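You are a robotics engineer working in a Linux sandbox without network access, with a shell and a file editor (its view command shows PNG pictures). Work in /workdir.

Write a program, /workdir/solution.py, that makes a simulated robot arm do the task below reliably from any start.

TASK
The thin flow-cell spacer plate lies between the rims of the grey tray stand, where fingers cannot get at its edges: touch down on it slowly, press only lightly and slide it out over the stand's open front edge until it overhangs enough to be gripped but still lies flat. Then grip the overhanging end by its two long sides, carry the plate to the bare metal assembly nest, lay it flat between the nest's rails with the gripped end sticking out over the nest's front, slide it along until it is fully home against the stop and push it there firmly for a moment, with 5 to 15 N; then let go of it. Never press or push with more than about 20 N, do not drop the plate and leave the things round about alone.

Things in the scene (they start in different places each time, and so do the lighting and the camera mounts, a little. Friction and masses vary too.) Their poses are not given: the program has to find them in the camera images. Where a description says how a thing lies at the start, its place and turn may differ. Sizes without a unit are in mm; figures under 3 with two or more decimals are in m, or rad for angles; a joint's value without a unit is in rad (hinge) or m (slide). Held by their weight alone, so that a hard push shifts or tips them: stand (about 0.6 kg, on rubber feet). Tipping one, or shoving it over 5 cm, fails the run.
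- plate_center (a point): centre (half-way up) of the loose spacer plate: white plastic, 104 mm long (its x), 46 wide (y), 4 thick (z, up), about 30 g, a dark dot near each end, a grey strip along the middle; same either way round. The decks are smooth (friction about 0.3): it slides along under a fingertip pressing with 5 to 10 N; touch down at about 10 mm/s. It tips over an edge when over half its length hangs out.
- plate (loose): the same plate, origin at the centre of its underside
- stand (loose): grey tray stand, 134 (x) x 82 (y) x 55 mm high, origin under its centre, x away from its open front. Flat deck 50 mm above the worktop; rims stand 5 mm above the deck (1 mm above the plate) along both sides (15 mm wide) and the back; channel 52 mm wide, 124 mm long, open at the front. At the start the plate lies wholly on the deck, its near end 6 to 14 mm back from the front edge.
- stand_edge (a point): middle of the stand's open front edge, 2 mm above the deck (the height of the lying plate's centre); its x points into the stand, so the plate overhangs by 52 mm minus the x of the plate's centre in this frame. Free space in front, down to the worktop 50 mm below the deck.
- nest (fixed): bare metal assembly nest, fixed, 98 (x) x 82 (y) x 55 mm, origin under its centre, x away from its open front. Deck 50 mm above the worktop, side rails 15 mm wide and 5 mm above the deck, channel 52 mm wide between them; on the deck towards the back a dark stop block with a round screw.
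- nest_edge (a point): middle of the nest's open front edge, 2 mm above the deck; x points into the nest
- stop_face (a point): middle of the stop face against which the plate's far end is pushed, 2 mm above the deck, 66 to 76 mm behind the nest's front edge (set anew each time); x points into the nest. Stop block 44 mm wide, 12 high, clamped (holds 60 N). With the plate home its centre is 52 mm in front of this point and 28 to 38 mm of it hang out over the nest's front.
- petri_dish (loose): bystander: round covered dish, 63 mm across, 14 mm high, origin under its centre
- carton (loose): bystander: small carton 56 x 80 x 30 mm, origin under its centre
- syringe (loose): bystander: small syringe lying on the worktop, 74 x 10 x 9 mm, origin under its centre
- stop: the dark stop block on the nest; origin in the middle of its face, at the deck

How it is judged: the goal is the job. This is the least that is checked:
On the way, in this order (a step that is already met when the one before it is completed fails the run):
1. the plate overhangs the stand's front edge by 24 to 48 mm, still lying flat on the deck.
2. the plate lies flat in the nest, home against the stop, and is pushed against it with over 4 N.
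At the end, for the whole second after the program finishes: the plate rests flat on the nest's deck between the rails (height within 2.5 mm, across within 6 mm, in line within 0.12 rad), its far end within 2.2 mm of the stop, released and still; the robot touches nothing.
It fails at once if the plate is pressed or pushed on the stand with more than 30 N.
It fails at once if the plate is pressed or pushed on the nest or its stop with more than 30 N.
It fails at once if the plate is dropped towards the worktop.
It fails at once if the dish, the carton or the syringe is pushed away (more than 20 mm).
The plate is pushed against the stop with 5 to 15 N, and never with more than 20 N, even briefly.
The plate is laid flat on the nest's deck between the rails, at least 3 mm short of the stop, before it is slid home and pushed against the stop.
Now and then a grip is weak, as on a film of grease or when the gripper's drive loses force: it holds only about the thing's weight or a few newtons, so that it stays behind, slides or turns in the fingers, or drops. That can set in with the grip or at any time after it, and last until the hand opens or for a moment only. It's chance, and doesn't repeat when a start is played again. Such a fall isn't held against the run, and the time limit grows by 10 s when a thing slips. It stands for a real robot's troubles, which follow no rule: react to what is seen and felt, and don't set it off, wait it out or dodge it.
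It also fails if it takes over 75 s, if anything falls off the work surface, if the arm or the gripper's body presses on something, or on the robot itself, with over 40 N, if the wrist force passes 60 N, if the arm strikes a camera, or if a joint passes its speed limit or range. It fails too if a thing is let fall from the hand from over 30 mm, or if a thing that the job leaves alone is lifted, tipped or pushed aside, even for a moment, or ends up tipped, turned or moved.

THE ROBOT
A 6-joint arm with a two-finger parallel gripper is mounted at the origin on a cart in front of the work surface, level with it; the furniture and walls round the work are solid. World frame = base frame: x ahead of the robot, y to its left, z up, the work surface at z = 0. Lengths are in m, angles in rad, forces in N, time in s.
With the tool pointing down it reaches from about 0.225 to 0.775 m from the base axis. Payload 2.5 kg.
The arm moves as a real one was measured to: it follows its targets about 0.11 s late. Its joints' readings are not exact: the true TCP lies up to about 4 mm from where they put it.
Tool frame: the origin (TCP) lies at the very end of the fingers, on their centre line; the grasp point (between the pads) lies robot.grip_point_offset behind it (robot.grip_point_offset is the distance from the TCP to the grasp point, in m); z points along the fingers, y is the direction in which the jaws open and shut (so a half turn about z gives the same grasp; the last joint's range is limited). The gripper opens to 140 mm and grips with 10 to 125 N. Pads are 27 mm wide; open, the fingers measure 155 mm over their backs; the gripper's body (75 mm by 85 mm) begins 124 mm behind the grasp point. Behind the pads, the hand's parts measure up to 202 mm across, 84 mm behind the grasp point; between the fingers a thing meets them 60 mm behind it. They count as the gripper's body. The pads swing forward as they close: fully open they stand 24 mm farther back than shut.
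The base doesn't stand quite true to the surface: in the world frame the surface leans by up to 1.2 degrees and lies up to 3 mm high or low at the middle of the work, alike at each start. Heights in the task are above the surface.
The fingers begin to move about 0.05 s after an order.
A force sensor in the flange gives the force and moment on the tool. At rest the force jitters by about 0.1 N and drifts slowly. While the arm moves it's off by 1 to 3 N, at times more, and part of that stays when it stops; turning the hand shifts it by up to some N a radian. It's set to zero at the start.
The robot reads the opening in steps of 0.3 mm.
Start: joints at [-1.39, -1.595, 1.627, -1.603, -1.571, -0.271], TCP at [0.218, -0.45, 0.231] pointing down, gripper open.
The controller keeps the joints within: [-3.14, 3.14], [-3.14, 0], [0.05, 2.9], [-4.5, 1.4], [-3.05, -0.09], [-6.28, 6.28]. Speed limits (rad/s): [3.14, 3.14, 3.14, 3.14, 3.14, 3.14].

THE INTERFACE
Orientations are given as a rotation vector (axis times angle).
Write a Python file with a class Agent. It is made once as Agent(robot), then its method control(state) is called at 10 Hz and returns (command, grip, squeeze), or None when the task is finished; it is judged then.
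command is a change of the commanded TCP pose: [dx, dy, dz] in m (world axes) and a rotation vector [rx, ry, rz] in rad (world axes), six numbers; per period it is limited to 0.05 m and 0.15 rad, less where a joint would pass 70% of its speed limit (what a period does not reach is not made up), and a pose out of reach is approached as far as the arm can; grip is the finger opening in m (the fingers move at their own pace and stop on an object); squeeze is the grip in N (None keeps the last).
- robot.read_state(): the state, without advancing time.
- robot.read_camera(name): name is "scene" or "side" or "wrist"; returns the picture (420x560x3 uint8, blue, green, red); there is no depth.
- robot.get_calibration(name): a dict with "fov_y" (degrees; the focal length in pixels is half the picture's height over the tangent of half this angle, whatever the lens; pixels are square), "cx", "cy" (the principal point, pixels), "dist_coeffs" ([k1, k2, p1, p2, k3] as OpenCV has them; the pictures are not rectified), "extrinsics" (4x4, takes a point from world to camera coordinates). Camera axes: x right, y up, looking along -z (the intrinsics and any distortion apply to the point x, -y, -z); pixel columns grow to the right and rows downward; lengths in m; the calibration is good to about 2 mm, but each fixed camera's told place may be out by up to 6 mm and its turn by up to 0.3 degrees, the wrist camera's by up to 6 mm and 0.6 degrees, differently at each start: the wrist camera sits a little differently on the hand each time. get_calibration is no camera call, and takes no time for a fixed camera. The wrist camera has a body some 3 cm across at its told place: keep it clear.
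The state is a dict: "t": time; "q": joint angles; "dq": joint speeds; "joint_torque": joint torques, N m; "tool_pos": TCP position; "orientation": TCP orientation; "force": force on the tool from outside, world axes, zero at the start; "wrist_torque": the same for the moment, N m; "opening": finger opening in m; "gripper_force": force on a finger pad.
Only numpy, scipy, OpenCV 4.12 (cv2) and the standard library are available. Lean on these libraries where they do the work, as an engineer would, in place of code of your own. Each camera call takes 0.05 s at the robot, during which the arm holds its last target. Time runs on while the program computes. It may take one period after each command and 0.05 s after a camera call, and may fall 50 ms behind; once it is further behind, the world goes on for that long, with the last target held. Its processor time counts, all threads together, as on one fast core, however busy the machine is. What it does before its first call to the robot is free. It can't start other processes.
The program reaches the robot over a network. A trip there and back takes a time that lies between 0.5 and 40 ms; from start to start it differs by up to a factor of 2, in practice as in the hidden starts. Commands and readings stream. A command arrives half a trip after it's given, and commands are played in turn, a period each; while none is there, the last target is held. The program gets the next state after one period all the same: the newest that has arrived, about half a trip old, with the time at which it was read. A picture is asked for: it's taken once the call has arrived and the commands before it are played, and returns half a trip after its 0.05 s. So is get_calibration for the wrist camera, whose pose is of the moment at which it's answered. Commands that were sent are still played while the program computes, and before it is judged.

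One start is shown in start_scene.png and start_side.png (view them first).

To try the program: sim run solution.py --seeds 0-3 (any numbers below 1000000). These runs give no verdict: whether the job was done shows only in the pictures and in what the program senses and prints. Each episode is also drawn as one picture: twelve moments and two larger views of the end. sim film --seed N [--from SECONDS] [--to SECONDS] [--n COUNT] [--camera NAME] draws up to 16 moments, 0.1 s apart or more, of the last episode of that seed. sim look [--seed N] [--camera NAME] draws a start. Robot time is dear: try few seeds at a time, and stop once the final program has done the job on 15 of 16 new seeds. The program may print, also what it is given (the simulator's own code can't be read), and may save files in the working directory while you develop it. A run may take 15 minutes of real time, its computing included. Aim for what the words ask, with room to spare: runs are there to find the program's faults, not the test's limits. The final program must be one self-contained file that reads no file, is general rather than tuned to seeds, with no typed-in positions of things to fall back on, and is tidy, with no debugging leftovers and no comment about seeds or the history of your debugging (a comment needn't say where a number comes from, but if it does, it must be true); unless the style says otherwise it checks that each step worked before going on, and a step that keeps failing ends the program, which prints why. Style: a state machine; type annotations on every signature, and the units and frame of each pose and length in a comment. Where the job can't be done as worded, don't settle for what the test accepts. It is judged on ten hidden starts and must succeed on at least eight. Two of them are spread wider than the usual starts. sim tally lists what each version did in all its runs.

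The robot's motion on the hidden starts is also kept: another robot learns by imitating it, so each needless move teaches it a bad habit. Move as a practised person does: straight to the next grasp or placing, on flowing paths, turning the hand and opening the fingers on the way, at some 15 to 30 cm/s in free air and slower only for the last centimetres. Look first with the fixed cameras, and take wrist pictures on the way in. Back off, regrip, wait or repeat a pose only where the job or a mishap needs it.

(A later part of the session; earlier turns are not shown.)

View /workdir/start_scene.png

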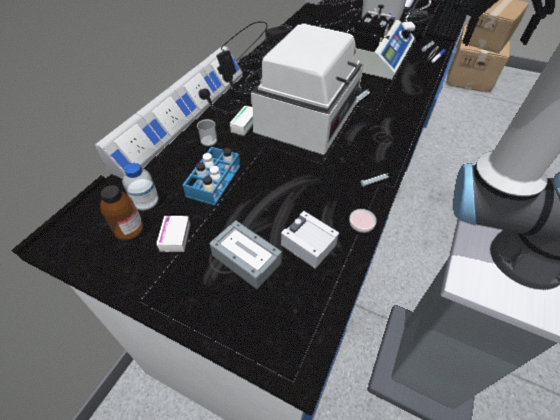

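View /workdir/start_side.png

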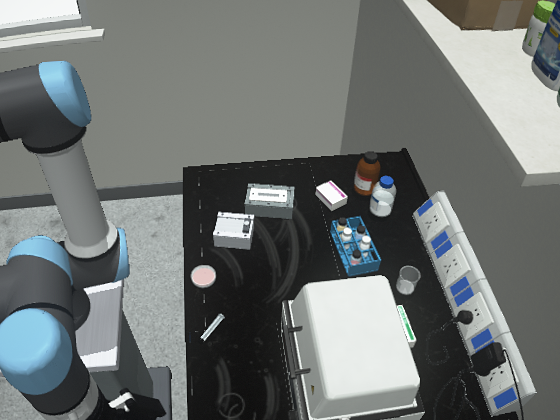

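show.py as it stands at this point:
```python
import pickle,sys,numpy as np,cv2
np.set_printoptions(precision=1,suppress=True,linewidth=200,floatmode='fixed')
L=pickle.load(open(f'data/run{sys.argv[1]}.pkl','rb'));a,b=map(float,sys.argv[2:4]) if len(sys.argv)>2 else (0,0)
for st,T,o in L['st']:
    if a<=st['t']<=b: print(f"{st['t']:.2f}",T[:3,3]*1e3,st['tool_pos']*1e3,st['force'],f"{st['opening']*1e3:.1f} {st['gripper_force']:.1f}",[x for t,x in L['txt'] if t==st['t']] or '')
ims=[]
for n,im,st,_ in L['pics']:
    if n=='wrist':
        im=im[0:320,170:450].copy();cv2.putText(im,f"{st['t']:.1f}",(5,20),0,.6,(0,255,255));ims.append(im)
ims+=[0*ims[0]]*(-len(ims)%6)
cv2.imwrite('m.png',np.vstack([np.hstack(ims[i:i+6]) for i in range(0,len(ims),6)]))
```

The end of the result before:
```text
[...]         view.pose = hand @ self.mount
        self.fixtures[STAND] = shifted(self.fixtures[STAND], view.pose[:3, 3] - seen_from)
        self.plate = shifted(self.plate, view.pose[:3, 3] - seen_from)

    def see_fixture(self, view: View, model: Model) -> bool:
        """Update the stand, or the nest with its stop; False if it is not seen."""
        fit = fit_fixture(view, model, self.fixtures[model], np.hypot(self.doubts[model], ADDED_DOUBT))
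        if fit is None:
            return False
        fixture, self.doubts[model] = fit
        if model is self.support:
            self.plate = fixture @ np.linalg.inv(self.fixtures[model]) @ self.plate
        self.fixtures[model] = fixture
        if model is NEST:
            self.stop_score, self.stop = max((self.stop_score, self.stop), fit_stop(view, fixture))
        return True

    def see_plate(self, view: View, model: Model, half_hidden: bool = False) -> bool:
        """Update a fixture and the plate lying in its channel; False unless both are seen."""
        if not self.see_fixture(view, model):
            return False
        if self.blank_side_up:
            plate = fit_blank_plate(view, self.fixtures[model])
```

```bash
cd /workdir; python3 show.py 21 5.8 7.6;echo;  python3 show.py 21 10.9 15.4
```

View /workdir/pics/film_55_14.png

```text
5.89 [587.2 313.2  53.0] [587.2 313.2  54.4] [ 0.0  0.8 -0.1] 0.0 0.0 
5.99 [587.2 313.2  52.4] [587.2 313.2  53.7] [-0.5  0.5  0.8] 0.0 0.4 
6.09 [587.2 313.2  53.3] [587.4 313.2  53.6] [-3.4 -0.3  9.5] 0.0 4.6 
6.19 [584.4 313.8  52.8] [587.5 313.3  53.6] [-3.6 -0.5  9.7] 0.0 4.7 ['SLIDE_OUT']
6.35 [579.6 314.9  52.7] [587.2 313.3  53.7] [ 1.1 -0.1  3.9] 0.0 2.0 
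6.45 [574.8 316.0  52.6] [585.0 313.8  53.5] [ 1.5 -0.1  5.6] 0.0 2.8 
6.55 [570.0 317.0  52.5] [580.8 314.8  53.5] [ 2.8 -0.4  5.9] 0.0 3.2 
6.65 [565.2 318.1  52.5] [576.1 315.9  53.5] [ 1.9 -0.2  6.4] 0.0 3.3 
6.75 [560.4 319.2  52.5] [571.3 317.0  53.5] [1.3 0.1 7.7] 0.0 3.5 
6.85 [555.6 320.3  52.4] [566.6 318.1  53.4] [2.2 0.4 7.3] 0.0 3.6 
6.95 [550.8 321.4  52.4] [561.8 319.2  53.4] [2.0 0.2 7.0] 0.0 3.6 
7.05 [546.0 322.4  52.4] [557.0 320.2  53.4] [ 2.8 -0.4  6.9] 0.0 3.6 
7.15 [541.9 323.4  52.4] [552.2 321.3  53.4] [3.4 0.3 7.4] 0.0 3.7 
7.25 [540.4 323.7  52.3] [547.5 322.4  53.3] [2.6 0.8 7.1] 0.0 3.7 
7.35 [540.4 323.7  52.3] [543.6 323.3  53.3] [ 2.3 -0.4  7.0] 0.0 3.7 
7.45 [540.2 323.7  55.0] [541.9 323.7  53.4] [ 2.9 -0.5  7.5] 0.0 3.9 ['overhang 34.8 mm', 'REACH']

11.01 [431.5  28.9  55.3] [435.5  45.8  66.3] [-1.1  2.1  0.6] 43.7 40.9 
11.11 [431.3  28.6  58.1] [433.6  37.2  62.3] [ 0.2 -0.1  0.6] 45.8 3.8 ['the grip has weakened']
11.28 [430.7  26.0  51.3] [431.4  29.4  56.1] [ 0.2  1.1 -0.1] 43.4 41.3 
11.38 [430.6  25.4  46.7] [431.4  28.3  56.6] [0.4 1.6 1.2] 43.4 41.2 
11.47 [430.5  25.3  44.8] [430.9  26.5  52.0] [-0.4  0.7  0.2] 43.4 41.3 
11.57 [430.5  25.3  44.3] [430.8  25.6  47.8] [-1.2  2.1  3.6] 43.4 41.5 ['LAY']
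11.68 [430.5  25.3  43.8] [430.7  25.4  45.5] [-0.9  1.5  3.0] 43.4 41.4 
11.78 [430.5  25.3  43.3] [430.7  25.3  44.6] [-1.1  1.7  3.6] 43.4 41.4 
11.88 [430.5  25.3  42.8] [430.7  25.3  44.1] [-1.5  1.2  4.0] 43.4 41.4 
11.97 [430.5  25.3  42.3] [430.7  25.3  43.6] [-1.3  1.2  3.7] 43.4 41.4 
12.07 [430.5  25.3  41.8] [430.7  25.3  43.1] [-1.2  1.1  3.6] 43.4 41.4 
12.18 [430.5  25.3  41.3] [430.7  25.3  42.6] [-1.3  0.9  3.7] 43.4 41.4 
12.28 [430.5  25.3  40.8] [430.7  25.3  42.1] [-1.4  1.1  3.4] 43.4 41.4 
12.38 [430.5  25.3  40.3] [430.8  25.3  41.6] [-1.5  0.7  3.0] 43.4 41.4 
12.47 [430.5  25.3  39.8] [430.7  25.3  41.1] [-0.6  1.4  3.5] 43.4 41.4 
12.57 [430.5  25.3  39.3] [430.7  25.3  40.6] [-0.8  1.5  3.5] 43.4 41.4 
12.68 [430.5  25.3  38.8] [430.7  25.3  40.1] [-1.4  1.5  3.7] 43.4 41.4 
12.78 [430.5  25.3  38.3] [430.7  25.3  39.6] [-1.4  1.3  3.8] 43.4 41.4 
12.88 [430.5  25.3  39.2] [430.8  25.3  39.2] [-3.3  1.4  9.9] 43.4 41.8 
12.97 [431.4  25.2  39.2] [430.9  25.2  39.0] [-3.0  1.7  9.2] 43.4 41.9 ['laid 5.6 mm short of the stop', 'PUSH']
13.14 [432.3  25.0  39.1] [430.9  25.3  39.4] [-1.2  1.1  2.8] 43.4 41.4 
13.24 [433.3  24.8  39.0] [431.5  25.2  39.4] [-1.6  0.9  2.9] 43.4 41.4 
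13.34 [434.1  24.6  39.0] [432.4  25.0  39.3] [-1.4  1.4  2.5] 43.4 41.4 
13.44 [434.6  24.6  38.9] [433.3  24.8  39.3] [-1.9  1.9  3.9] 43.4 41.5 
13.54 [435.1  24.5  38.9] [434.2  24.6  39.2] [-1.6  1.0  5.3] 43.4 41.6 
13.64 [435.6  24.4  39.0] [434.8  24.5  39.2] [-1.7  0.9  6.1] 43.4 41.6 
13.74 [436.1  24.3  39.0] [435.3  24.4  39.2] [-1.8  1.2  5.3] 43.4 41.6 
13.84 [436.6  24.2  39.0] [435.8  24.3  39.2] [-2.0  0.8  4.6] 43.4 41.6 
13.94 [437.1  24.1  39.0] [436.3  24.2  39.2] [-1.4  0.8  5.0] 43.4 41.6 
14.04 [437.5  24.0  39.0] [436.7  24.1  39.2] [-4.8  1.3  7.9] 43.4 41.8 
14.14 [437.5  24.0  39.2] [436.8  24.1  39.2] [-9.1  1.4 12.3] 43.4 42.1 
14.24 [437.6  24.0  39.5] [436.9  24.1  39.1] [-11.4   2.0  13.7] 43.4 42.2 
14.34 [437.6  24.0  39.7] [436.9  24.1  39.2] [-9.9  1.4  9.1] 43.4 41.9 
14.44 [437.7  24.0  39.7] [436.8  24.1  39.3] [-8.6  1.2  5.3] 43.4 41.6 
14.54 [437.9  23.9  39.6] [436.8  24.1  39.4] [-8.1  1.2  3.4] 43.4 41.5 
14.64 [437.9  23.9  39.6] [436.9  24.1  39.3] [-9.0  1.7  4.7] 43.4 41.6 
14.74 [438.0  23.9  39.6] [436.9  24.1  39.3] [-10.7   1.9   6.8] 43.4 41.7 
14.84 [438.0  23.9  39.7] [436.9  24.1  39.3] [-11.4   2.1   7.8] 43.4 41.8 
14.94 [438.0  23.9  39.8] [436.9  24.1  39.3] [-11.3   1.7   6.6] 43.4 41.7 
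15.04 [438.0  23.9  39.8] [436.9  24.1  39.4] [-10.7   1.7   4.9] 43.4 41.6 
15.14 [438.1  23.9  39.7] [436.9  24.1  39.4] [-10.6   1.6   3.9] 43.4 41.5 
15.24 [436.9  24.1  39.7] [436.9  24.1  39.4] [-10.9   1.7   5.0] 43.4 41.6 ['pushed with 9.2 N']
15.34 [436.9  24.1  39.7] [436.8  24.1  39.4] [-8.4  1.1  2.7] 43.4 41.4 ['RELEASE']
```

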